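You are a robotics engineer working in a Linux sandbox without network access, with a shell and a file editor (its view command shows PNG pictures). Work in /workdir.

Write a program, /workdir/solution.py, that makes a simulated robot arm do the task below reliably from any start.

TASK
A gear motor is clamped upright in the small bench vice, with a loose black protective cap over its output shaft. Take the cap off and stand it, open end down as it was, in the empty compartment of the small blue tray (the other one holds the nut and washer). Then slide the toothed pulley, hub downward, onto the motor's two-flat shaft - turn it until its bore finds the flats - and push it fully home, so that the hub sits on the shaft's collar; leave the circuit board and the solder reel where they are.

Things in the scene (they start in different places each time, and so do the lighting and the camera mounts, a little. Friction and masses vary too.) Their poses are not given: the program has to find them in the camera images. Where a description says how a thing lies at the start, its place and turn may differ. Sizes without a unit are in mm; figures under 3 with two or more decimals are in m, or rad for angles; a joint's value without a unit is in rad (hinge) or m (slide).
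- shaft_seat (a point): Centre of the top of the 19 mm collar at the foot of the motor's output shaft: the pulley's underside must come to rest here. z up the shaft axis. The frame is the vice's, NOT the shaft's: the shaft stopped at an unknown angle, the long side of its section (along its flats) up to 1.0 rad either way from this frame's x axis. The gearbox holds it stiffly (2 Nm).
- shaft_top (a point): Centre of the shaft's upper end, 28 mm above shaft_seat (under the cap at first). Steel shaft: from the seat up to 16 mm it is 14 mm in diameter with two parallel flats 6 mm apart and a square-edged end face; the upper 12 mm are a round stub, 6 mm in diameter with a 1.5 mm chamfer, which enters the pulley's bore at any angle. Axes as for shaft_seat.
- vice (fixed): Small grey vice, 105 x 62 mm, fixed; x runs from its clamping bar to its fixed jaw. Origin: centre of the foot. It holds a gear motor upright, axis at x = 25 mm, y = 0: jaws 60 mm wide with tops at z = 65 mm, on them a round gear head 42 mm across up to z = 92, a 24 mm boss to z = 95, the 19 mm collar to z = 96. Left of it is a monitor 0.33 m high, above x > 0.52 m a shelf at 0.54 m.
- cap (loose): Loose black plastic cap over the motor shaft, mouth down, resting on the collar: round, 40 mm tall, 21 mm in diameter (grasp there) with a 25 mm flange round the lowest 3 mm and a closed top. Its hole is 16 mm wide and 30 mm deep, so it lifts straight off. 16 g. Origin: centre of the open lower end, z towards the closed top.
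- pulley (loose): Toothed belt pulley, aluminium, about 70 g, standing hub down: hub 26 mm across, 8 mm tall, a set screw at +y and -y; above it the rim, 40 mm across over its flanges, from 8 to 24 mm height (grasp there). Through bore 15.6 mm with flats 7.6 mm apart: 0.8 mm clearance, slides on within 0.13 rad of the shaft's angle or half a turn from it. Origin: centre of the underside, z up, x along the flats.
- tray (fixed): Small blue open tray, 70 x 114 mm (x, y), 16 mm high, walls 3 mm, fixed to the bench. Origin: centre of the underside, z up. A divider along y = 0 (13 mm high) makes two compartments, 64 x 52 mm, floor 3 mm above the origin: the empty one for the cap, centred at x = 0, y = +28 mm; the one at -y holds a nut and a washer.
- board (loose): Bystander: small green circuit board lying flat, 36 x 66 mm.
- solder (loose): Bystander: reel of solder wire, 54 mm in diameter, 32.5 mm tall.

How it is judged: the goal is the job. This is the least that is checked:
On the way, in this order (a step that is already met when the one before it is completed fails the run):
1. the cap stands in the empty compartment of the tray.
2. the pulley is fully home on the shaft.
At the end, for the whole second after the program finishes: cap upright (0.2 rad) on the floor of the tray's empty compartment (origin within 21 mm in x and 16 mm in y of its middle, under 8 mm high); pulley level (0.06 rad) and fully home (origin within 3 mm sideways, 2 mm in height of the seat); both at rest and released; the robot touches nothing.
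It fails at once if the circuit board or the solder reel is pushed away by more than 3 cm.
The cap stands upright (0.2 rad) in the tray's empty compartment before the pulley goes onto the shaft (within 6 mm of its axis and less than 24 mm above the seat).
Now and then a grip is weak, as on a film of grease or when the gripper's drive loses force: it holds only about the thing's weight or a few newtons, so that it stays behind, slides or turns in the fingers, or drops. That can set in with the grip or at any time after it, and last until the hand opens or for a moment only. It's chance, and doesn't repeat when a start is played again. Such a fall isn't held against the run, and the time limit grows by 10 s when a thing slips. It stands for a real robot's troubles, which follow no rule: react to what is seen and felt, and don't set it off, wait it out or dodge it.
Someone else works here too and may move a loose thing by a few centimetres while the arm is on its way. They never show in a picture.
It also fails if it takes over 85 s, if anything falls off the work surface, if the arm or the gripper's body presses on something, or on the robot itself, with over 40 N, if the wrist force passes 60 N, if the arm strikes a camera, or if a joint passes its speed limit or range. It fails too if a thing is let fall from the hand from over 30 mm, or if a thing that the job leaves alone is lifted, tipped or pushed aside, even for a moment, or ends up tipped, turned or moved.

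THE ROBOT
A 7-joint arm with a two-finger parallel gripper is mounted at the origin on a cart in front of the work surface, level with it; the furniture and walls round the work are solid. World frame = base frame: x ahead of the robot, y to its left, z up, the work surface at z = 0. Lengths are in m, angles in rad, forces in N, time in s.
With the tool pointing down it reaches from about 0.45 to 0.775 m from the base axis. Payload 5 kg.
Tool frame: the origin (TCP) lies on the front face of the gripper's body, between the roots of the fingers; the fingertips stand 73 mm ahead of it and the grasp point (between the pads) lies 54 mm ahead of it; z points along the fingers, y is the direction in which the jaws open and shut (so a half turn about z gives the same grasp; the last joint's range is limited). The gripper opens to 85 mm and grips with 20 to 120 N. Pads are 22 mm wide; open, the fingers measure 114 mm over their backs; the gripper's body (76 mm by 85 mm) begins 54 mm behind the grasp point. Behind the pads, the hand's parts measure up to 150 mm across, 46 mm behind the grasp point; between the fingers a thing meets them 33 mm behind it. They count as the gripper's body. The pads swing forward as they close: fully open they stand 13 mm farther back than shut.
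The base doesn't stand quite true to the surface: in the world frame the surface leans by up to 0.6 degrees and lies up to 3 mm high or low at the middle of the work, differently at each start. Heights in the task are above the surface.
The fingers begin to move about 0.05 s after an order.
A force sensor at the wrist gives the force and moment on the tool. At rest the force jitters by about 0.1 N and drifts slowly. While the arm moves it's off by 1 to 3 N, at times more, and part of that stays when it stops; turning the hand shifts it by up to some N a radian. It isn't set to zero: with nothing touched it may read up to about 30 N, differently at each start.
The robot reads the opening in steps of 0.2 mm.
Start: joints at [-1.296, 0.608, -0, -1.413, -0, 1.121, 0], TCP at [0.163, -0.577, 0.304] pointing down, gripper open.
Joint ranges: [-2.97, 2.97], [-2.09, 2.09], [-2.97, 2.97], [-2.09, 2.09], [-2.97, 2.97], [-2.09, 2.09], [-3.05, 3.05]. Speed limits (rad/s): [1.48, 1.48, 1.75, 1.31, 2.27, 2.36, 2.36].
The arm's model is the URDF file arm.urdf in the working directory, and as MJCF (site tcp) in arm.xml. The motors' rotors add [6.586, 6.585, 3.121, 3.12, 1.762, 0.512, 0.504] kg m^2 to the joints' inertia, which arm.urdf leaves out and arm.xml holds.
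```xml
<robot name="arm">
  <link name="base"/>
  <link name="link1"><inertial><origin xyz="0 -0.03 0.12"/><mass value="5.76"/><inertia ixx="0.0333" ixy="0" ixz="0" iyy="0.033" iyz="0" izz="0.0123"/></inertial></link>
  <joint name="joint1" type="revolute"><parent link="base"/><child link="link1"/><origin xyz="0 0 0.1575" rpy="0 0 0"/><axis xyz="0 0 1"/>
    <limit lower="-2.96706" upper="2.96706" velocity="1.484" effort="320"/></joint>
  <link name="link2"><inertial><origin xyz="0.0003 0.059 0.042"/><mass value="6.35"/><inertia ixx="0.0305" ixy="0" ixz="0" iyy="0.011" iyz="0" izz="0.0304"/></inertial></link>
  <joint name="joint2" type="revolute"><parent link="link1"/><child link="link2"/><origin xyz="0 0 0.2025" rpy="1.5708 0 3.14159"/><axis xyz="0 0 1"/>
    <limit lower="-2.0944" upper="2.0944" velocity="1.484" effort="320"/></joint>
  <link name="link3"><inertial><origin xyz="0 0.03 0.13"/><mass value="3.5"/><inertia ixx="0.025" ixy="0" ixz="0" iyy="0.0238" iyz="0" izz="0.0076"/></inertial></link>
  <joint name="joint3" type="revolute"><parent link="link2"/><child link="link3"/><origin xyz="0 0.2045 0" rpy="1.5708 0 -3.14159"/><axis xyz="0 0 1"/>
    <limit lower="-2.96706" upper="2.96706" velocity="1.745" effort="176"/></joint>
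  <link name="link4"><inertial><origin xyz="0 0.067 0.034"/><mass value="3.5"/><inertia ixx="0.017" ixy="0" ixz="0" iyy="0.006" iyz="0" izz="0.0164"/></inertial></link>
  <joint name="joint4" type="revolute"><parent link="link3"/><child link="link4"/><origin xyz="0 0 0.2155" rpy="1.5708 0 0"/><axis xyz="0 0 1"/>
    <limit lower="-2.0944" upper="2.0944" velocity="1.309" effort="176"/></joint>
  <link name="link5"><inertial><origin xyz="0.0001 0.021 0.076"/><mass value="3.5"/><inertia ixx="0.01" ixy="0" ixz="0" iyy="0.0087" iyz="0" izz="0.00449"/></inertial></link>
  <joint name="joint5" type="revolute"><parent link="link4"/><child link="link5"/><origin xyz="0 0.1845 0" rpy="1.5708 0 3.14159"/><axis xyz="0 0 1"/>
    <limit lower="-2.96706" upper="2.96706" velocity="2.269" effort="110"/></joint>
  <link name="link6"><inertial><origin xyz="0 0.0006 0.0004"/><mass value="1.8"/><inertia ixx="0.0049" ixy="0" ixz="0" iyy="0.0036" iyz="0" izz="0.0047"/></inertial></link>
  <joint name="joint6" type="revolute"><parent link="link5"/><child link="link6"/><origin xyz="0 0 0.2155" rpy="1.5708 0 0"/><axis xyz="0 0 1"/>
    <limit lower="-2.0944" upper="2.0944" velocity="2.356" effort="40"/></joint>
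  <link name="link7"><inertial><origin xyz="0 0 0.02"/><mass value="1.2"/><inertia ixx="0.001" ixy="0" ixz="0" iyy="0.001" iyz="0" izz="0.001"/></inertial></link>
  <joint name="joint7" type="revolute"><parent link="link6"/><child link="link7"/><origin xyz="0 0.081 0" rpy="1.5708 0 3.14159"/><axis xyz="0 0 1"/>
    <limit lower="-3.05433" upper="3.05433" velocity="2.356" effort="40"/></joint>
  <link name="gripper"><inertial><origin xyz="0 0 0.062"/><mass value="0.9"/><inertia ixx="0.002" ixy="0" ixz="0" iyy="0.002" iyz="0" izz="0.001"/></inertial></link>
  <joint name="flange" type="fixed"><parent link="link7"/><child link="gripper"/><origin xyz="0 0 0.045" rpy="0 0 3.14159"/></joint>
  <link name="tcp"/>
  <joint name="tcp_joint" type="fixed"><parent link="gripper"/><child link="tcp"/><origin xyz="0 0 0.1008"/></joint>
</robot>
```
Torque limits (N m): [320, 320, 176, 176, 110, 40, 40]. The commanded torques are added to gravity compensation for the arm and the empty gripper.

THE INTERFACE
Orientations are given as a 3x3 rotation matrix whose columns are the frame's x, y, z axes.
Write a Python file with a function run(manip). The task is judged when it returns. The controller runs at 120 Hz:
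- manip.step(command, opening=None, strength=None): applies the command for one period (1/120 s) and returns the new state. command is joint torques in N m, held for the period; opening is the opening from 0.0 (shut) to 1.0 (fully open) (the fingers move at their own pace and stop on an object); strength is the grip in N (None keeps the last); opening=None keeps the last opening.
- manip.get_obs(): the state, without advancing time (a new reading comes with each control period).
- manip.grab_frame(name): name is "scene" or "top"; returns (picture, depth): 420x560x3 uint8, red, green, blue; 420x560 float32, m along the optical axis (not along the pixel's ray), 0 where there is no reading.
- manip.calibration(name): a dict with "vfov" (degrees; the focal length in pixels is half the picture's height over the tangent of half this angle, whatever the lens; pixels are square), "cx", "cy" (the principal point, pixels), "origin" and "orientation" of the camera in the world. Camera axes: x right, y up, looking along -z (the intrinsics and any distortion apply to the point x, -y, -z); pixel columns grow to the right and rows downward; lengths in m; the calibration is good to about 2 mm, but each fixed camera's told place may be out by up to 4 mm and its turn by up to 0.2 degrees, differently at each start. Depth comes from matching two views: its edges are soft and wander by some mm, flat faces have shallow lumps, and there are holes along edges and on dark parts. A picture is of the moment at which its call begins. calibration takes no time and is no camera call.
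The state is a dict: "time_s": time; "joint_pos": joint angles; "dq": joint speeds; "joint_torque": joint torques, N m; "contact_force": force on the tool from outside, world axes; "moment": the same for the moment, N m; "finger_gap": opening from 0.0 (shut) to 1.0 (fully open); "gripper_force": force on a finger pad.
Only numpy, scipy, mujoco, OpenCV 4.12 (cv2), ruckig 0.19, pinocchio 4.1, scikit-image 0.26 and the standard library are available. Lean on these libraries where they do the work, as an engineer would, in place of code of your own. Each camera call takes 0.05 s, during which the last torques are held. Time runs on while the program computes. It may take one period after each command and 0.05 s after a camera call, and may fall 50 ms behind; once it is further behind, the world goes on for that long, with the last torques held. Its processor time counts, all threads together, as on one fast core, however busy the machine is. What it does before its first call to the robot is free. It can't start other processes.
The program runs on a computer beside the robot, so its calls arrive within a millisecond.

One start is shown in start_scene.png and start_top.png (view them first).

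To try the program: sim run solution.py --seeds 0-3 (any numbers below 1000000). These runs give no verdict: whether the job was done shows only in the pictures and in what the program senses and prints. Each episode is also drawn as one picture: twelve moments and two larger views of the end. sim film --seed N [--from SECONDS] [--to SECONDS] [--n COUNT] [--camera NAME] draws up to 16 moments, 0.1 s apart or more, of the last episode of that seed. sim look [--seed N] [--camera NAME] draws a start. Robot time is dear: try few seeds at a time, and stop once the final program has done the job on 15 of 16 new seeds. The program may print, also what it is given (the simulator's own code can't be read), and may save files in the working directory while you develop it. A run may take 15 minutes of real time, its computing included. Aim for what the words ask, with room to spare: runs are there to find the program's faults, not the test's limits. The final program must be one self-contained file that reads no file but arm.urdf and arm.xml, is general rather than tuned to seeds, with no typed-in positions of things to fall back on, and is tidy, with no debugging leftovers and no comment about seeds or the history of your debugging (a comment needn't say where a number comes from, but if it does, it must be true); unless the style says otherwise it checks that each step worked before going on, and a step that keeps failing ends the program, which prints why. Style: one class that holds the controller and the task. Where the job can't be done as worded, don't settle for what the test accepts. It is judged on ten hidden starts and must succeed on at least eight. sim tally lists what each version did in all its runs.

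View /workdir/start_scene.png

View /workdir/start_top.png

```bash
cd /workdir; ls -la; cat arm.xml; sim --help; nproc; python -V
```

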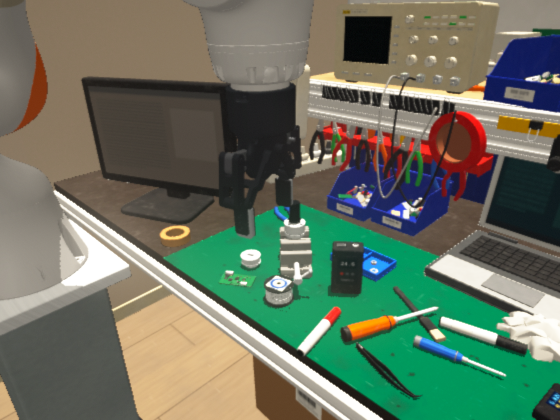

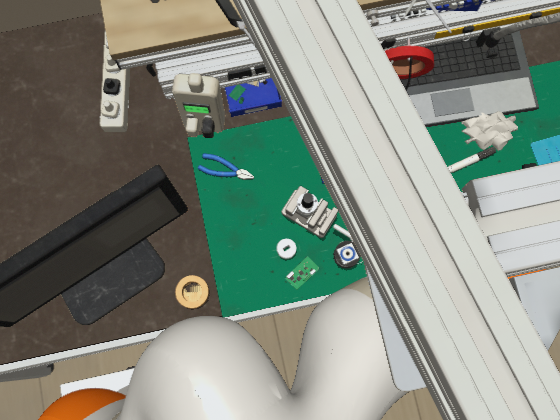

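```text
total 664
drwxr-xr-x  3 agent agent   4096 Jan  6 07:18 .
drwxr-xr-x 23 root  root    4096 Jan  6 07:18 ..
-rw-r--r--  1 agent agent   3293 Jan  1  1970 arm.urdf
-rw-r--r--  1 agent agent   2247 Jan  1  1970 arm.xml
drwxr-xr-x  2 agent agent   4096 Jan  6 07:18 pics
-rw-r--r--  1 agent agent 323844 Jan  1  1970 start_scene.png
-rw-r--r--  1 agent agent 328859 Jan  1  1970 start_top.png
<mujoco model="arm">
  <compiler angle="radian" eulerseq="XYZ"/>
  <worldbody>
    <body name="link1" pos="0 0 0.1575" euler="0 0 0">
      <joint name="joint1" axis="0 0 1" range="-2.96706 2.96706" armature="6.59"/>
      <inertial pos="0 -0.03 0.12" mass="5.76" fullinertia="0.0333 0.033 0.0123 0 0 0"/>
      <body name="link2" pos="0 0 0.2025" euler="1.5708 0 3.14159">
        <joint name="joint2" axis="0 0 1" range="-2.0944 2.0944" armature="6.58"/>
        <inertial pos="0.0003 0.059 0.042" mass="6.35" fullinertia="0.0305 0.011 0.0304 0 0 0"/>
        <body name="link3" pos="0 0.2045 0" euler="1.5708 0 -3.14159">
          <joint name="joint3" axis="0 0 1" range="-2.96706 2.96706" armature="3.12"/>
          <inertial pos="0 0.03 0.13" mass="3.5" fullinertia="0.025 0.0238 0.0076 0 0 0"/>
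          <body name="link4" pos="0 0 0.2155" euler="1.5708 0 0">
            <joint name="joint4" axis="0 0 1" range="-2.0944 2.0944" armature="3.12"/>
            <inertial pos="0 0.067 0.034" mass="3.5" fullinertia="0.017 0.006 0.0164 0 0 0"/>
            <body name="link5" pos="0 0.1845 0" euler="1.5708 0 3.14159">
              <joint name="joint5" axis="0 0 1" range="-2.96706 2.96706" armature="1.76"/>
              <inertial pos="0.0001 0.021 0.076" mass="3.5" fullinertia="0.01 0.0087 0.00449 0 0 0"/>
              <body name="link6" pos="0 0 0.2155" euler="1.5708 0 0">
                <joint name="joint6" axis="0 0 1" range="-2.0944 2.0944" armature="0.512"/>
                <inertial pos="0 0.0006 0.0004" mass="1.8" fullinertia="0.0049 0.0036 0.0047 0 0 0"/>
                <body name="link7" pos="0 0.081 0" euler="1.5708 0 3.14159">
                  <joint name="joint7" axis="0 0 1" range="-3.05433 3.05433" armature="0.504"/>
                  <inertial pos="0 0 0.02" mass="1.2" fullinertia="0.001 0.001 0.001 0 0 0"/>
                  <body name="gripper" pos="0 0 0.045" euler="0 0 3.14159">
                    <inertial pos="0 0 0.062" mass="0.9" diaginertia="0.002 0.002 0.001"/>
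                    <site name="tcp" pos="0 0 0.1008"/>
                  </body>
                </body>
              </body>
            </body>
          </body>
        </body>
      </body>
    </body>
  </worldbody>
</mujoco>usage: sim [-h] {run,look,film,tally} ...

positional arguments:
  {run,look,film,tally}

options:
  -h, --help            show this help message and exit
4
Python 3.13.15
```

```bash
cd /workdir; for c in run look film tally; do sim $c --help; done; ls pics; for s in 1 2 3; do sim look --seed $s; done; ls pics
```

```text
usage: sim run [-h] [--seeds SEEDS] [--film] program

positional arguments:
  program

options:
  -h, --help     show this help message and exit
  --seeds SEEDS
  --film
usage: sim look [-h] [--seed SEED] [--camera CAMERA]

options:
  -h, --help       show this help message and exit
  --seed SEED
  --camera CAMERA
usage: sim film [-h] [--seed SEED] [--from START] [--to STOP] [--n N]
                [--camera CAMERA]

options:
  -h, --help       show this help message and exit
  --seed SEED
  --from START
  --to STOP
  --n N
  --camera CAMERA
usage: sim tally [-h] [program]

positional arguments:
  program

options:
  -h, --help  show this help message and exit
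picture: /workdir/pics/look_1.png
picture: /workdir/pics/look_2.png
picture: /workdir/pics/look_3.png
look_1.png
look_2.png
look_3.png
```

View /workdir/pics/look_1.png

View /workdir/pics/look_2.png

View /workdir/pics/look_3.png

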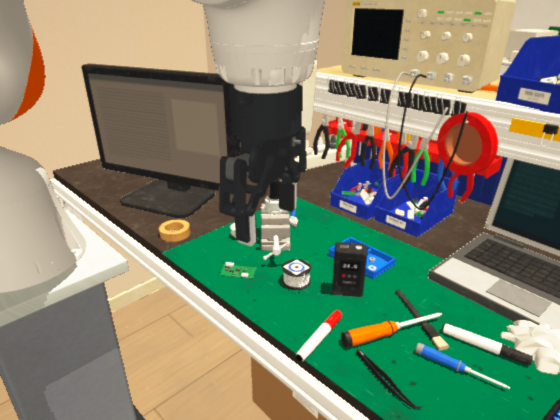

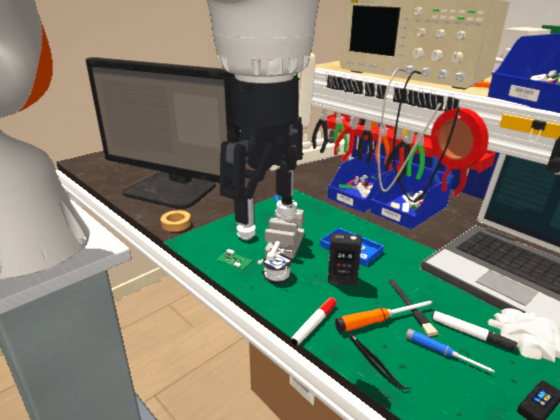

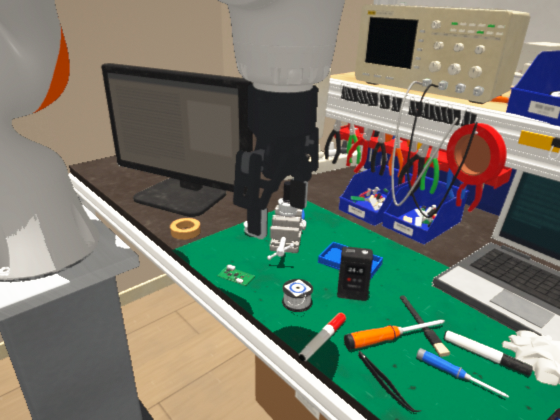

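```bash
cd /workdir; mkdir -p dev; cat > dev/probe0.py <<'E'
import numpy as np, pickle
def run(m):
    d={}
    for c in ("scene","top"):
        d[c]=(m.grab_frame(c), m.calibration(c)); print(d[c][1])
    print(m.get_obs())
    pickle.dump(d,open('/workdir/dev/p0.pkl','wb'))
E
sim run dev/probe0.py --seeds 0; ls dev pics
```

```text
seed 0: ran (1.4 s)
  peaks (forces smoothed over 0.04 s; joint_speed as a share of its limit): {'wrist_N': 0.39, 'joint_speed': 0.01}
  printed:
    {'vfov': 52.39111272771692, 'cx': 279.2722642076744, 'cy': 211.69652277370716, 'origin': array([-0.15139219, -0.92534838,  0.48175642]), 'orientation': array([[ 0.71542256,  0.33915262, -0.61085683],
           [-0.6979594 ,  0.30688232, -0.64705171],
           [-0.03198812,  0.88926865,  0.4562653 ]])}
    {'vfov': 35.195856654130736, 'cx': 280.33836490139936, 'cy': 208.56988880754193, 'origin': array([ 0.11243113, -0.26716432,  1.38631721]), 'orientation': array([[-0.32933207,  0.92158057, -0.20549854],
           [-0.94420679, -0.3222954 ,  0.0678175 ],
           [-0.00373195,  0.21636759,  0.97630484]])}
    {'time_s': 0.1, 'joint_pos': array([-1.29598140e+00,  6.08359441e-01,  4.86625859e-06, -1.41359535e+00,
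            4.88600172e-05,  1.12060476e+00,  1.88665884e-05]), 'dq': array([ 8.61601441e-04,  7.60290294e-04, -1.24411441e-03, -4.35926133e-05,
            1.40634370e-03, -4.80039062e-04, -3.16286404e-04]), 'joint_torque': array([-7.47041930e-02, -5.80181755e+01, -5.01637069e-01,  2.39843728e+01,
           -6.50936468e-01, -1.08015865e-03,  1.54081671e-02]), 'contact_force': array([  6.92608389,  13.31535525, -22.35855517]), 'moment': array([ 0.45461192, -0.02898538,  0.12082135]), 'gripper_force': 0.0, 'finger_gap': 0.9998009367681499}
1 run
dev:
p0.pkl
probe0.py

pics:
look_1.png
look_2.png
look_3.png
```

```bash
cd /workdir; cat > dev/util.py <<'E'
import numpy as np, pickle, cv2
def cloud(dep,cal):
    h,w=dep.shape; f=h/2/np.tan(np.radians(cal['vfov'])/2)
    v,u=np.mgrid[:h,:w]
    p=np.stack([(u-cal['cx'])/f*dep,-(v-cal['cy'])/f*dep,-dep],-1)
    return p@cal['orientation'].T+cal['origin']
def ortho(P,img,ok,x0=-0.1,x1=0.8,y0=-0.8,y1=0.3,res=0.001,zmax=0.35):
    m=ok&(P[...,2]<zmax)&(P[...,2]>-0.03); p=P[m]; c=img[m]; o=np.argsort(p[:,2]); p=p[o];c=c[o]
    H=int((x1-x0)/res);W=int((y1-y0)/res); out=np.zeros((H,W,3),np.uint8)
    for a,b in zip(p,c):
        cv2.circle(out,(int((y1-a[1])/res),int((x1-a[0])/res)),max(1,int(0.001/res)),b.tolist(),-1)
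    for x in np.arange(np.ceil(x0*10)/10,x1,.1):
        r=int((x1-x)/res); cv2.line(out,(0,r),(W,r),(255,255,0),1); cv2.putText(out,'x%.1f'%x,(0,r),0,.5,(255,255,0))
    for y in np.arange(np.ceil(y0*10)/10,y1,.1):
        r=int((y1-y)/res); cv2.line(out,(r,0),(r,H),(255,255,0),1); cv2.putText(out,'y%.1f'%y,(r,12),0,.5,(255,255,0))
    return out
E
cat > dev/v.py <<'E'
from util import *
d=pickle.load(open('p0.pkl','rb'))
o=[];dd=[]
for c in d:
    (img,dep),cal=d[c]; P=cloud(dep,cal)
    o.append(ortho(P,img,dep>0,res=0.0012))
    z=cv2.applyColorMap(np.clip((P[...,2]+.02)/.2*255,0,255).astype(np.uint8),cv2.COLORMAP_TURBO); z[dep==0]=0
    dd.append(cv2.resize(z,None,fx=1.6,fy=1.6,interpolation=0))
cv2.imwrite('o.png',np.hstack(o)[...,::-1]);cv2.imwrite('d.png',np.hstack(dd))
E
cd dev; python v.py
```

View /workdir/dev/o.png

View /workdir/dev/d.png

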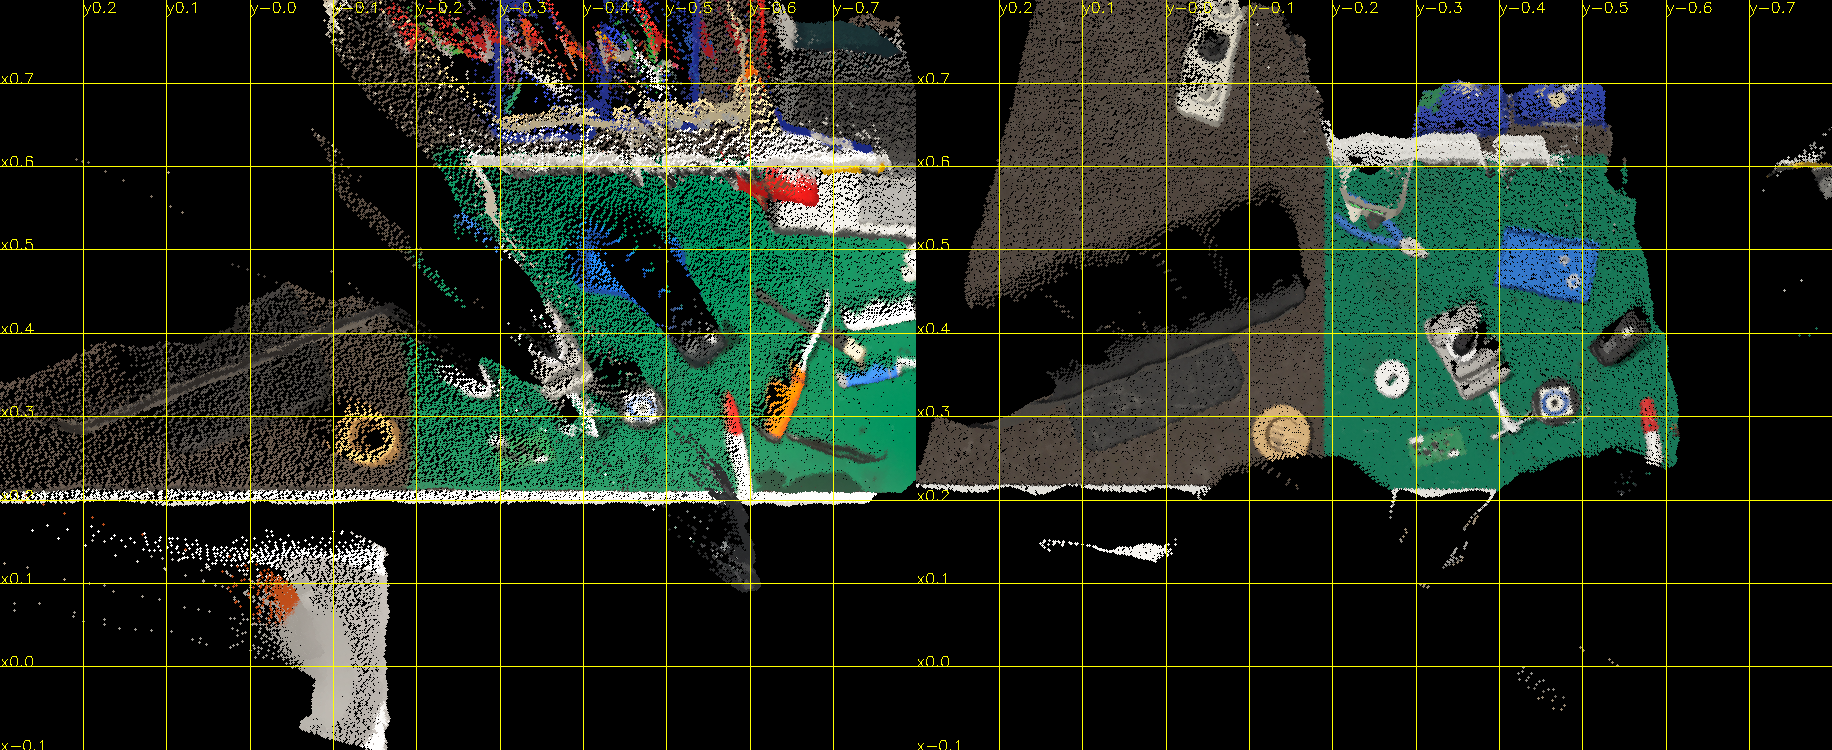

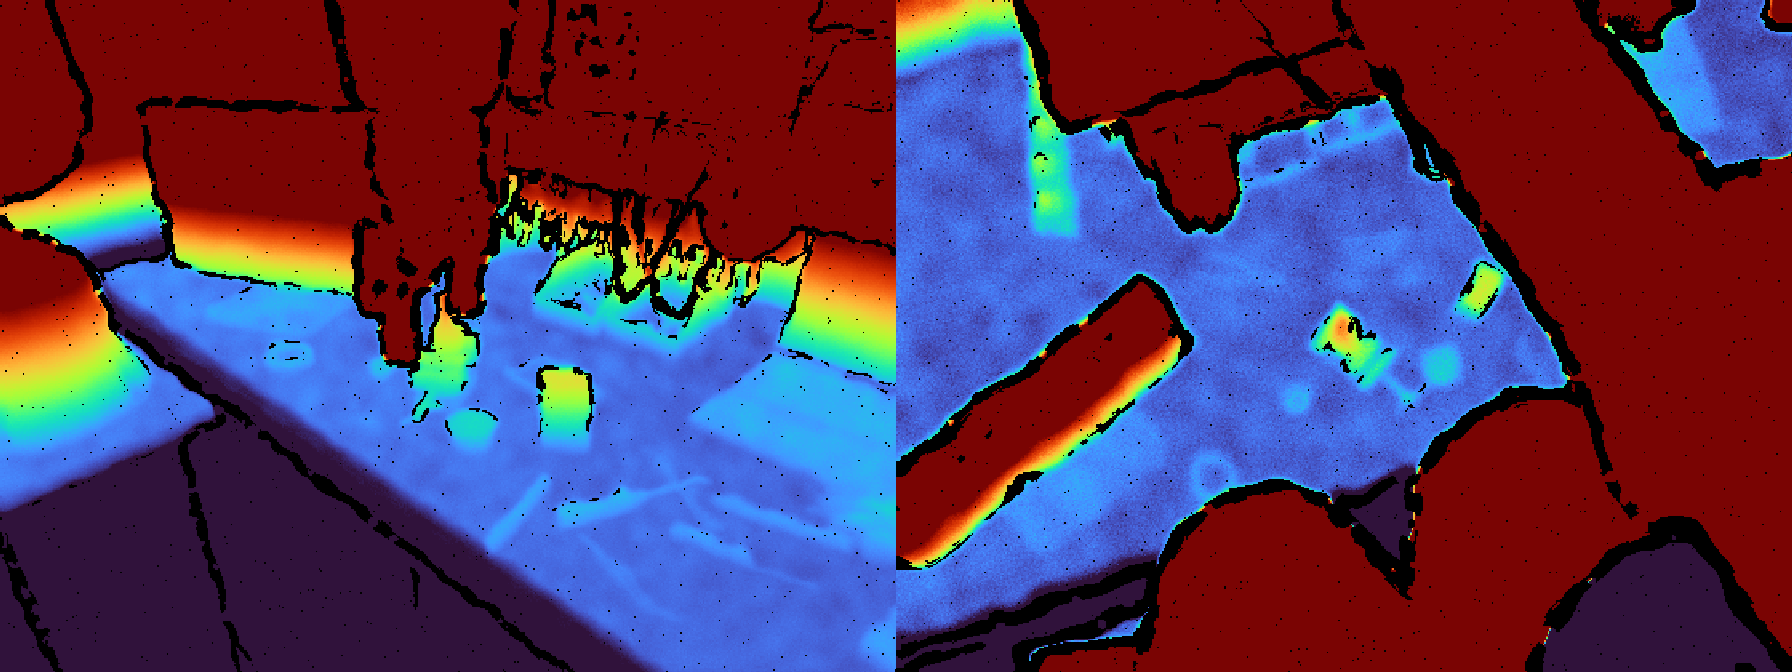

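```bash
cd /workdir; for s in 0 1 2 3 4 5 6 7 8 9 10 11; do sim look --seed $s --camera top >/dev/null; cp pics/look_$s.png dev/top_$s.png 2>/dev/null;  done; ls pics; cd dev; python -c "
import cv2,numpy as np,glob
im=[cv2.imread(f) for f in sorted(glob.glob('../pics/*top*'))] or [cv2.imread(f'top_{i}.png') for i in range(12)]
print(len(im),im[0].shape)
cv2.imwrite('o.png',np.vstack([np.hstack(im[i:i+4]) for i in (0,4,8)]))"
```

View /workdir/dev/o.png

```text
look_1.png
look_10.png
look_11.png
look_12.png
look_13.png
look_14.png
look_15.png
look_2.png
look_3.png
look_4.png
look_5.png
look_6.png
look_7.png
look_8.png
look_9.png
[ WARN:0@0.016] global loadsave.cpp:275 findDecoder imread_('top_0.png'): can't open/read file: check file path/integrity
Traceback (most recent call last):
  File "<string>", line 4, in <module>
    print(len(im),im[0].shape)
                  ^^^^^^^^^^^
AttributeError: 'NoneType' object has no attribute 'shape'
```

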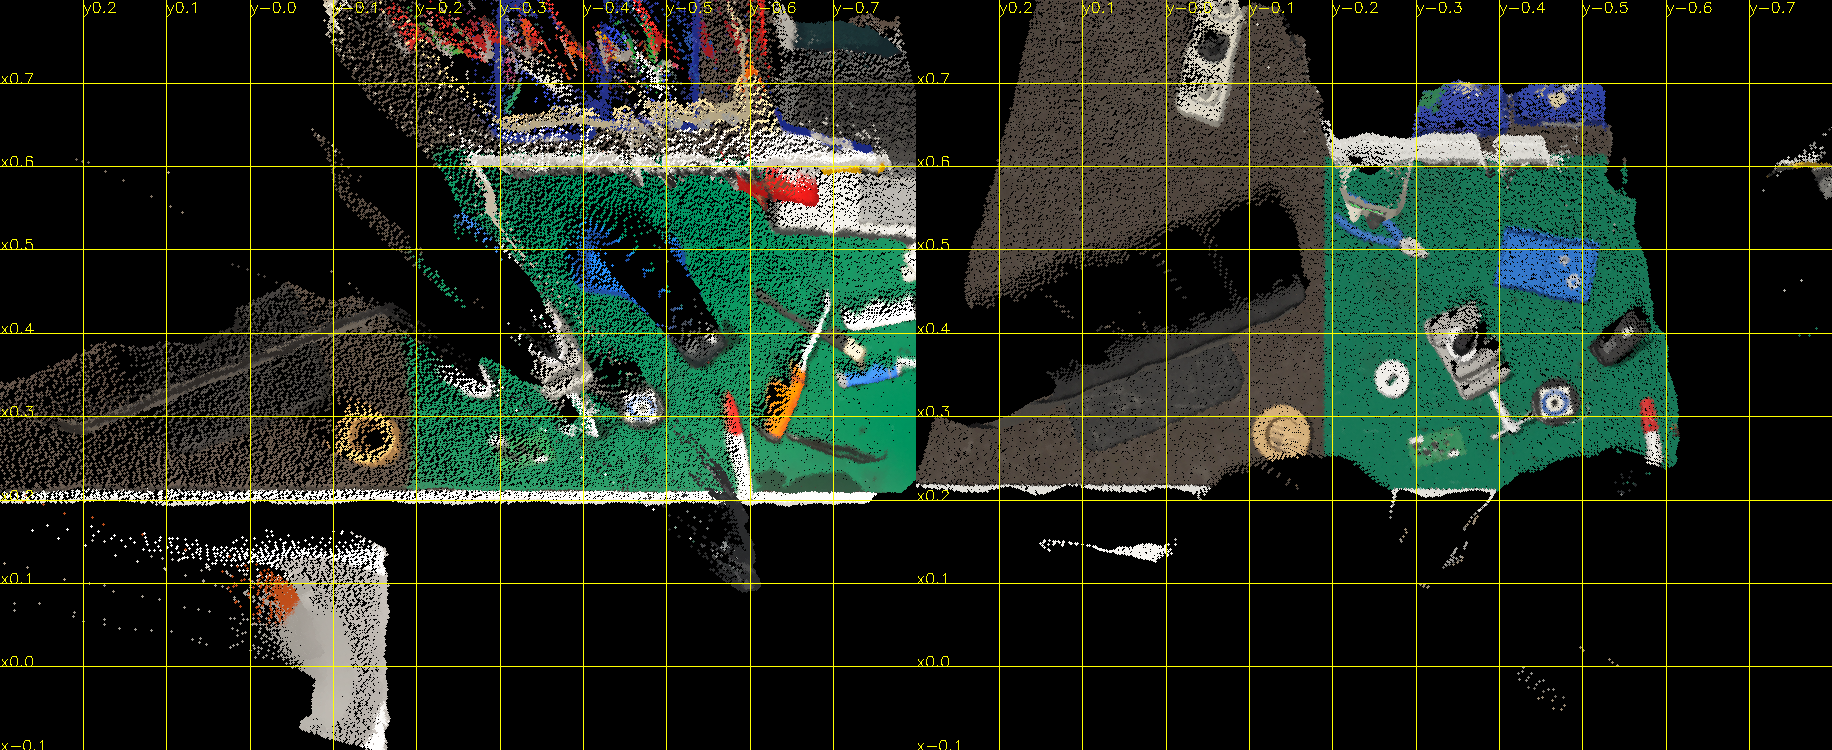

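```bash
cd /workdir/dev; rm top_*.png; python -c "
import cv2,numpy as np,glob
im=[cv2.imread(f'../pics/look_{i}.png') for i in range(4,16)]
cv2.imwrite('o.png',np.vstack([np.hstack(im[i:i+4]) for i in (0,4,8)]))"
```

View /workdir/dev/o.png

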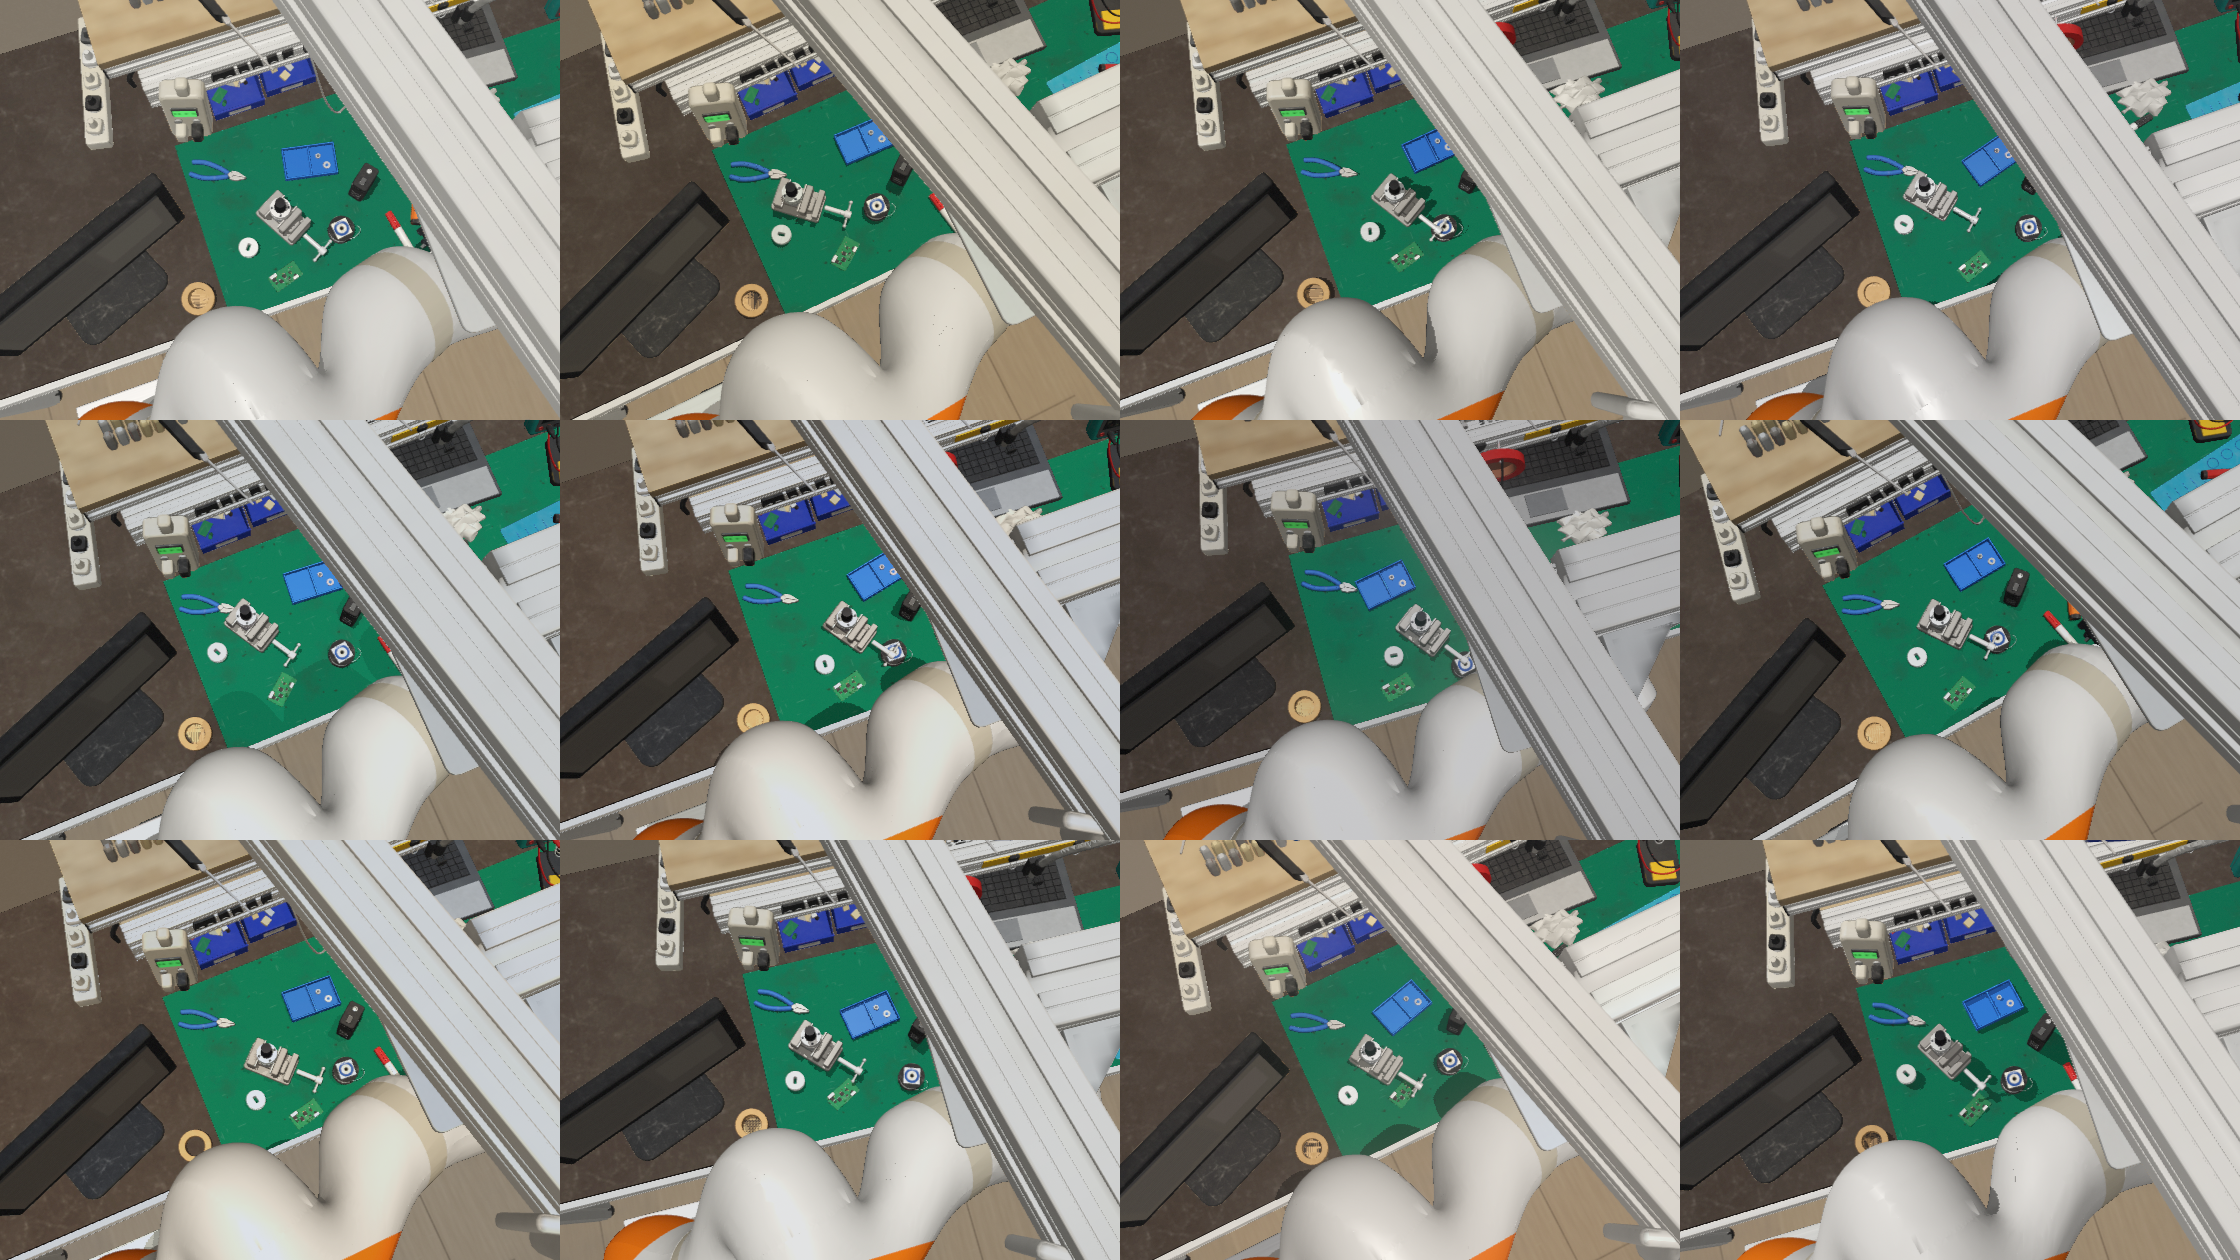

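```bash
cd /workdir; cat > dev/probe1.py <<'E'
import numpy as np, pickle, mujoco, time, os, glob
from scipy.spatial.transform import Rotation as Rot
def run(m):
    M=mujoco.MjModel.from_xml_path('arm.xml'); D=mujoco.MjData(M); M.opt.gravity[:]=0
    o=m.get_obs(); d={}
    for c in ("scene","top"): d[c+'0']=(m.grab_frame(c), m.calibration(c))
    def fk(q):
        D.qpos[:]=q; mujoco.mj_kinematics(M,D); mujoco.mj_comPos(M,D)
        J=np.zeros((6,7)); mujoco.mj_jacSite(M,D,J[:3],J[3:],0)
        return D.site_xpos[0].copy(),D.site_xmat[0].reshape(3,3).copy(),J
    o=m.get_obs(); q0=o['joint_pos'].copy(); p0,R0,_=fk(q0)
    def ik(p,R,q):
        for i in range(30):
            a,b,J=fk(q); q=q+np.linalg.pinv(J)@np.r_[p-a,Rot.from_matrix(R@b.T).as_rotvec()]
        return q
    log=[]
    def go(qa,qb,T,hold):
        nonlocal o
        for k in range(int((T+hold)*120)):
            s=min(1,k/120/T); qd=qa+(qb-qa)*(10*s**3-15*s**4+6*s**5); v=(qb-qa)*30*s*s*(1-s)**2/T; a=(qb-qa)*(60*s-180*s*s+120*s**3)/T/T
            D.qpos[:]=o['joint_pos'];D.qvel[:]=o['dq'];mujoco.mj_forward(M,D);Mm=np.zeros((7,7));mujoco.mj_fullM(M,Mm,D.qM) if hasattr(D,'qM') else mujoco.mj_fullM(M,D,Mm)
            tau=Mm@(a+900*(qd-o['joint_pos'])+50*(v-o['dq']))+D.qfrc_bias
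            log.append(np.r_[o['time_s'],qd,v,o['joint_pos'],o['dq'],tau,o['contact_force'],o['moment'],o['finger_gap'],o['gripper_force']])
            o=m.step(tau,opening=op)
    q1=ik(p0+[0,0,.12],R0,q0); op=0.
    go(q0,q1,1.0,0.4)
    for c in ("scene","top"): d[c+'1']=(m.grab_frame(c), m.calibration(c))
    n=len(glob.glob('/workdir/dev/p1_*.pkl'))
    if n==0:
        op=1.;o=m.get_obs()
        go(q1,q1+.15,1.0,0.3); go(q1+.15,q1,2.0,0.5)
    d['log']=np.array(log); print(R0,mujoco.__version__)
    pickle.dump(d,open('/workdir/dev/p1_%d_%d.pkl'%(n,abs(int(d['top0'][1]['cx']*1e4))),'wb'))
E
sim run dev/probe1.py --seeds 0; sim run dev/probe1.py --seeds 1-7 | grep -v '^  *\[' ; ls dev
```

```text
seed 0: stopped at 0.10 s: the program stopped with an error, or used up its computing time (0.1 s)
  peaks (forces smoothed over 0.04 s; joint_speed as a share of its limit): {'wrist_N': 0.02, 'joint_speed': 0.0}
  printed:
    Traceback (most recent call last):
      File "/workdir/dev/probe1.py", line 26, in run
        go(q0,q1,1.0,0.4)
        ~~^^^^^^^^^^^^^^^
      File "/workdir/dev/probe1.py", line 21, in go
        D.qpos[:]=o['joint_pos'];D.qvel[:]=o['dq'];mujoco.mj_forward(M,D);Mm=np.zeros((7,7));mujoco.mj_fullM(M,Mm,D.qM) if hasattr(D,'qM') else mujoco.mj_fullM(M,D,Mm)
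                                                                                             ~~~~~~~~~~~~~~~^^^^^^^^^^^
    TypeError: mj_fullM(): incompatible function arguments. The following argument types are supported:
        1. (m: mujoco._structs.MjModel, d: mujoco._structs.MjData, dst: typing.Annotated[numpy.typing.NDArray[numpy.float64], "[m, n]", "flags.writeable", "flags.c_contiguous"]) -> None
    
    Invoked with: <mujoco._structs.MjModel object at 0x7eff25d13430>, array([[0., 0., 0., 0., 0., 0., 0.],
           [0., 0., 0., 0., 0., 0., 0.],
           [0., 0., 0., 0., 0., 0., 0.],
           [0., 0., 0., 0., 0., 0., 0.],
           [0., 0., 0., 0., 0., 0., 0.],
           [0., 0., 0., 0., 0., 0., 0.],
           [0., 0., 0., 0., 0., 0., 0.]]), array([ 9.33002586e+00,  1.01813759e+01,  1.26146602e-02,  4.17077213e+00,
            4.96210294e-02,  1.56228110e+00,  4.17554270e+00, -4.21285990e-03,
           -1.13311937e+00,  1.16787060e-02,  1.80920855e+00, -1.88552909e-02,
            1.29231037e-01,  2.36389396e-02,  1.52190410e-01,  5.63751448e-01,
           -3.43665550e-07, -1.02485803e-01,  2.86867596e-06,  1.96191155e-03,
            3.70492415e-06,  5.06000000e-01, -7.34641021e-09,  8.70293793e-04,
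           -4.94664939e-08, -1.64225418e-03,  6.57627591e-08, -1.99999918e-03])
1 run
seed 1: stopped at 0.10 s: the program stopped with an error, or used up its computing time (0.1 s)
  peaks (forces smoothed over 0.04 s; joint_speed as a share of its limit): {'wrist_N': 0.02, 'joint_speed': 0.0}
  printed:
    Traceback (most recent call last):
      File "/workdir/dev/probe1.py", line 26, in run
        go(q0,q1,1.0,0.4)
        ~~^^^^^^^^^^^^^^^
      File "/workdir/dev/probe1.py", line 21, in go
        D.qpos[:]=o['joint_pos'];D.qvel[:]=o['dq'];mujoco.mj_forward(M,D);Mm=np.zeros((7,7));mujoco.mj_fullM(M,Mm,D.qM) if hasattr(D,'qM') else mujoco.mj_fullM(M,D,Mm)
                                                                                             ~~~~~~~~~~~~~~~^^^^^^^^^^^
    TypeError: mj_fullM(): incompatible function arguments. The following argument types are supported:
        1. (m: mujoco._structs.MjModel, d: mujoco._structs.MjData, dst: typing.Annotated[numpy.typing.NDArray[numpy.float64], "[m, n]", "flags.writeable", "flags.c_contiguous"]) -> None
    
    Invoked with: <mujoco._structs.MjModel object at 0x7f206fffae30>, array([[0., 0., 0., 0., 0., 0., 0.],
            4.96240759e-02,  1.56226455e+00,  4.17554241e+00, -4.21135375e-03,
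           -1.13306572e+00,  1.16830622e-02,  1.80920860e+00, -1.88578588e-02,
            1.29229361e-01,  2.36406527e-02,  1.52185196e-01,  5.63751448e-01,
           -3.43665107e-07, -1.02485656e-01,  7.56202523e-07,  1.95851289e-03,
            1.14257980e-06,  5.06000000e-01, -7.34641020e-09,  8.70291281e-04,
           -1.18854833e-08, -1.64230731e-03,  2.60800833e-08, -1.99999907e-03])
seed 2: stopped at 0.10 s: the program stopped with an error, or used up its computing time (0.1 s)
  peaks (forces smoothed over 0.04 s; joint_speed as a share of its limit): {'wrist_N': 0.03, 'joint_speed': 0.0}
  printed:
    Traceback (most recent call last):
      File "/workdir/dev/probe1.py", line 26, in run
        go(q0,q1,1.0,0.4)
        ~~^^^^^^^^^^^^^^^
      File "/workdir/dev/probe1.py", line 21, in go
        D.qpos[:]=o['joint_pos'];D.qvel[:]=o['dq'];mujoco.mj_forward(M,D);Mm=np.zeros((7,7));mujoco.mj_fullM(M,Mm,D.qM) if hasattr(D,'qM') else mujoco.mj_fullM(M,D,Mm)
                                                                                             ~~~~~~~~~~~~~~~^^^^^^^^^^^
    TypeError: mj_fullM(): incompatible function arguments. The following argument types are supported:
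        1. (m: mujoco._structs.MjModel, d: mujoco._structs.MjData, dst: typing.Annotated[numpy.typing.NDArray[numpy.float64], "[m, n]", "flags.writeable", "flags.c_contiguous"]) -> None
    
    Invoked with: <mujoco._structs.MjModel object at 0x7f11aa47d770>, array([[0., 0., 0., 0., 0., 0., 0.],
            4.96172004e-02,  1.56228107e+00,  4.17554501e+00, -4.21239257e-03,
           -1.13310735e+00,  1.16776315e-02,  1.80920815e+00, -1.88563212e-02,
            1.29230201e-01,  2.36394409e-02,  1.52188471e-01,  5.63751448e-01,
           -3.43669035e-07, -1.02486954e-01,  2.02116175e-06,  1.96292470e-03,
            2.68168455e-06,  5.06000000e-01, -7.34641021e-09,  8.70313544e-04,
           -3.43886622e-08, -1.64225644e-03,  5.46765907e-08, -1.99999916e-03])
seed 3: stopped at 0.10 s: the program stopped with an error, or used up its computing time (0.1 s)
  peaks (forces smoothed over 0.04 s; joint_speed as a share of its limit): {'wrist_N': 0.04, 'joint_speed': 0.0}
  printed:
    Traceback (most recent call last):
      File "/workdir/dev/probe1.py", line 26, in run
        go(q0,q1,1.0,0.4)
        ~~^^^^^^^^^^^^^^^
      File "/workdir/dev/probe1.py", line 21, in go
        D.qpos[:]=o['joint_pos'];D.qvel[:]=o['dq'];mujoco.mj_forward(M,D);Mm=np.zeros((7,7));mujoco.mj_fullM(M,Mm,D.qM) if hasattr(D,'qM') else mujoco.mj_fullM(M,D,Mm)
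                                                                                             ~~~~~~~~~~~~~~~^^^^^^^^^^^
    TypeError: mj_fullM(): incompatible function arguments. The following argument types are supported:
        1. (m: mujoco._structs.MjModel, d: mujoco._structs.MjData, dst: typing.Annotated[numpy.typing.NDArray[numpy.float64], "[m, n]", "flags.writeable", "flags.c_contiguous"]) -> None
    
    Invoked with: <mujoco._structs.MjModel object at 0x7f955702ae70>, array([[0., 0., 0., 0., 0., 0., 0.],
            4.95669971e-02,  1.56227624e+00,  4.17554393e+00, -4.21125066e-03,
           -1.13305870e+00,  1.16536632e-02,  1.80920833e+00, -1.88568684e-02,
            1.29229067e-01,  2.36355728e-02,  1.52184789e-01,  5.63751448e-01,
           -3.43667406e-07, -1.02486416e-01,  1.57102018e-06,  1.95919130e-03,
            2.18136796e-06,  5.06000000e-01, -7.34641021e-09,  8.70304314e-04,
           -2.63804667e-08, -1.64230864e-03,  9.28442995e-08, -1.99999900e-03])
seed 4: stopped at 0.10 s: the program stopped with an error, or used up its computing time (0.1 s)
  peaks (forces smoothed over 0.04 s; joint_speed as a share of its limit): {'wrist_N': 0.03, 'joint_speed': 0.0}
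  printed:
    Traceback (most recent call last):
      File "/workdir/dev/probe1.py", line 26, in run
        go(q0,q1,1.0,0.4)
        ~~^^^^^^^^^^^^^^^
      File "/workdir/dev/probe1.py", line 21, in go
        D.qpos[:]=o['joint_pos'];D.qvel[:]=o['dq'];mujoco.mj_forward(M,D);Mm=np.zeros((7,7));mujoco.mj_fullM(M,Mm,D.qM) if hasattr(D,'qM') else mujoco.mj_fullM(M,D,Mm)
                                                                                             ~~~~~~~~~~~~~~~^^^^^^^^^^^
    TypeError: mj_fullM(): incompatible function arguments. The following argument types are supported:
        1. (m: mujoco._structs.MjModel, d: mujoco._structs.MjData, dst: typing.Annotated[numpy.typing.NDArray[numpy.float64], "[m, n]", "flags.writeable", "flags.c_contiguous"]) -> None
    
    Invoked with: <mujoco._structs.MjModel object at 0x7efc1f0ab030>, array([[0., 0., 0., 0., 0., 0., 0.],
            4.96677546e-02,  1.56228282e+00,  4.17554198e+00, -4.21290603e-03,
           -1.13312107e+00,  1.17035123e-02,  1.80920867e+00, -1.88555718e-02,
            1.29231177e-01,  2.36424113e-02,  1.52190189e-01,  5.63751448e-01,
           -3.43664452e-07, -1.02485440e-01,  2.63758133e-06,  1.96151842e-03,
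            3.38234965e-06,  5.06000000e-01, -7.34641020e-09,  8.70287570e-04,
           -4.53556433e-08, -1.64225468e-03,  1.83851610e-08, -1.99999917e-03])
seed 5: stopped at 0.10 s: the program stopped with an error, or used up its computing time (0.1 s)
  peaks (forces smoothed over 0.04 s; joint_speed as a share of its limit): {'wrist_N': 0.03, 'joint_speed': 0.0}
  printed:
    Traceback (most recent call last):
      File "/workdir/dev/probe1.py", line 26, in run
        go(q0,q1,1.0,0.4)
        ~~^^^^^^^^^^^^^^^
      File "/workdir/dev/probe1.py", line 21, in go
        D.qpos[:]=o['joint_pos'];D.qvel[:]=o['dq'];mujoco.mj_forward(M,D);Mm=np.zeros((7,7));mujoco.mj_fullM(M,Mm,D.qM) if hasattr(D,'qM') else mujoco.mj_fullM(M,D,Mm)
                                                                                             ~~~~~~~~~~~~~~~^^^^^^^^^^^
    TypeError: mj_fullM(): incompatible function arguments. The following argument types are supported:
        1. (m: mujoco._structs.MjModel, d: mujoco._structs.MjData, dst: typing.Annotated[numpy.typing.NDArray[numpy.float64], "[m, n]", "flags.writeable", "flags.c_contiguous"]) -> None
    
    Invoked with: <mujoco._structs.MjModel object at 0x7fcc197d7030>, array([[0., 0., 0., 0., 0., 0., 0.],
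            4.96108629e-02,  1.56225941e+00,  4.17553309e+00, -4.21132695e-03,
           -1.13307976e+00,  1.16764547e-02,  1.80921021e+00, -1.88626692e-02,
            1.29230461e-01,  2.36456145e-02,  1.52187667e-01,  5.63751448e-01,
           -3.43650990e-07, -1.02480993e-01, -3.20087700e-06,  1.95220551e-03,
           -3.63723728e-06,  5.06000000e-01, -7.34641021e-09,  8.70211286e-04,
            5.85138694e-08, -1.64233417e-03, -2.80214495e-08, -1.99999903e-03])
seed 6: stopped at 0.10 s: the program stopped with an error, or used up its computing time (0.1 s)
  peaks (forces smoothed over 0.04 s; joint_speed as a share of its limit): {'wrist_N': 0.02, 'joint_speed': 0.0}
  printed:
    Traceback (most recent call last):
      File "/workdir/dev/probe1.py", line 26, in run
        go(q0,q1,1.0,0.4)
        ~~^^^^^^^^^^^^^^^
      File "/workdir/dev/probe1.py", line 21, in go
        D.qpos[:]=o['joint_pos'];D.qvel[:]=o['dq'];mujoco.mj_forward(M,D);Mm=np.zeros((7,7));mujoco.mj_fullM(M,Mm,D.qM) if hasattr(D,'qM') else mujoco.mj_fullM(M,D,Mm)
                                                                                             ~~~~~~~~~~~~~~~^^^^^^^^^^^
    TypeError: mj_fullM(): incompatible function arguments. The following argument types are supported:
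        1. (m: mujoco._structs.MjModel, d: mujoco._structs.MjData, dst: typing.Annotated[numpy.typing.NDArray[numpy.float64], "[m, n]", "flags.writeable", "flags.c_contiguous"]) -> None
    
    Invoked with: <mujoco._structs.MjModel object at 0x7f6a841a8ab0>, array([[0., 0., 0., 0., 0., 0., 0.],
            4.96274432e-02,  1.56231516e+00,  4.17554830e+00, -4.21248559e-03,
           -1.13312899e+00,  1.16845378e-02,  1.80920758e+00, -1.88586536e-02,
            1.29229833e-01,  2.36430580e-02,  1.52188140e-01,  5.63751448e-01,
           -3.43674021e-07, -1.02488602e-01,  1.02368371e-07,  1.96665567e-03,
            3.48809143e-07,  5.06000000e-01, -7.34641020e-09,  8.70341802e-04,
           -2.54571352e-10, -1.64222240e-03,  1.30281299e-08, -1.99999911e-03])
seed 7: stopped at 0.10 s: the program stopped with an error, or used up its computing time (0.1 s)
  peaks (forces smoothed over 0.04 s; joint_speed as a share of its limit): {'wrist_N': 0.02, 'joint_speed': 0.0}
  printed:
    Traceback (most recent call last):
      File "/workdir/dev/probe1.py", line 26, in run
        go(q0,q1,1.0,0.4)
        ~~^^^^^^^^^^^^^^^
      File "/workdir/dev/probe1.py", line 21, in go
        D.qpos[:]=o['joint_pos'];D.qvel[:]=o['dq'];mujoco.mj_forward(M,D);Mm=np.zeros((7,7));mujoco.mj_fullM(M,Mm,D.qM) if hasattr(D,'qM') else mujoco.mj_fullM(M,D,Mm)
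                                                                                             ~~~~~~~~~~~~~~~^^^^^^^^^^^
    TypeError: mj_fullM(): incompatible function arguments. The following argument types are supported:
        1. (m: mujoco._structs.MjModel, d: mujoco._structs.MjData, dst: typing.Annotated[numpy.typing.NDArray[numpy.float64], "[m, n]", "flags.writeable", "flags.c_contiguous"]) -> None
    
    Invoked with: <mujoco._structs.MjModel object at 0x7f170e6bbfb0>, array([[0., 0., 0., 0., 0., 0., 0.],
            4.96016494e-02,  1.56228060e+00,  4.17554632e+00, -4.21228689e-03,
           -1.13309950e+00,  1.16695414e-02,  1.80920792e+00, -1.88554110e-02,
            1.29229929e-01,  2.36371934e-02,  1.52187852e-01,  5.63751448e-01,
           -3.43671025e-07, -1.02487612e-01,  2.76990941e-06,  1.96345117e-03,
            3.60253764e-06,  5.06000000e-01, -7.34641021e-09,  8.70324819e-04,
           -4.77079093e-08, -1.64225857e-03,  8.16309675e-08, -1.99999915e-03])
7 run
d.png
o.png
p0.pkl
probe0.py
probe1.py
util.py
v.py
```

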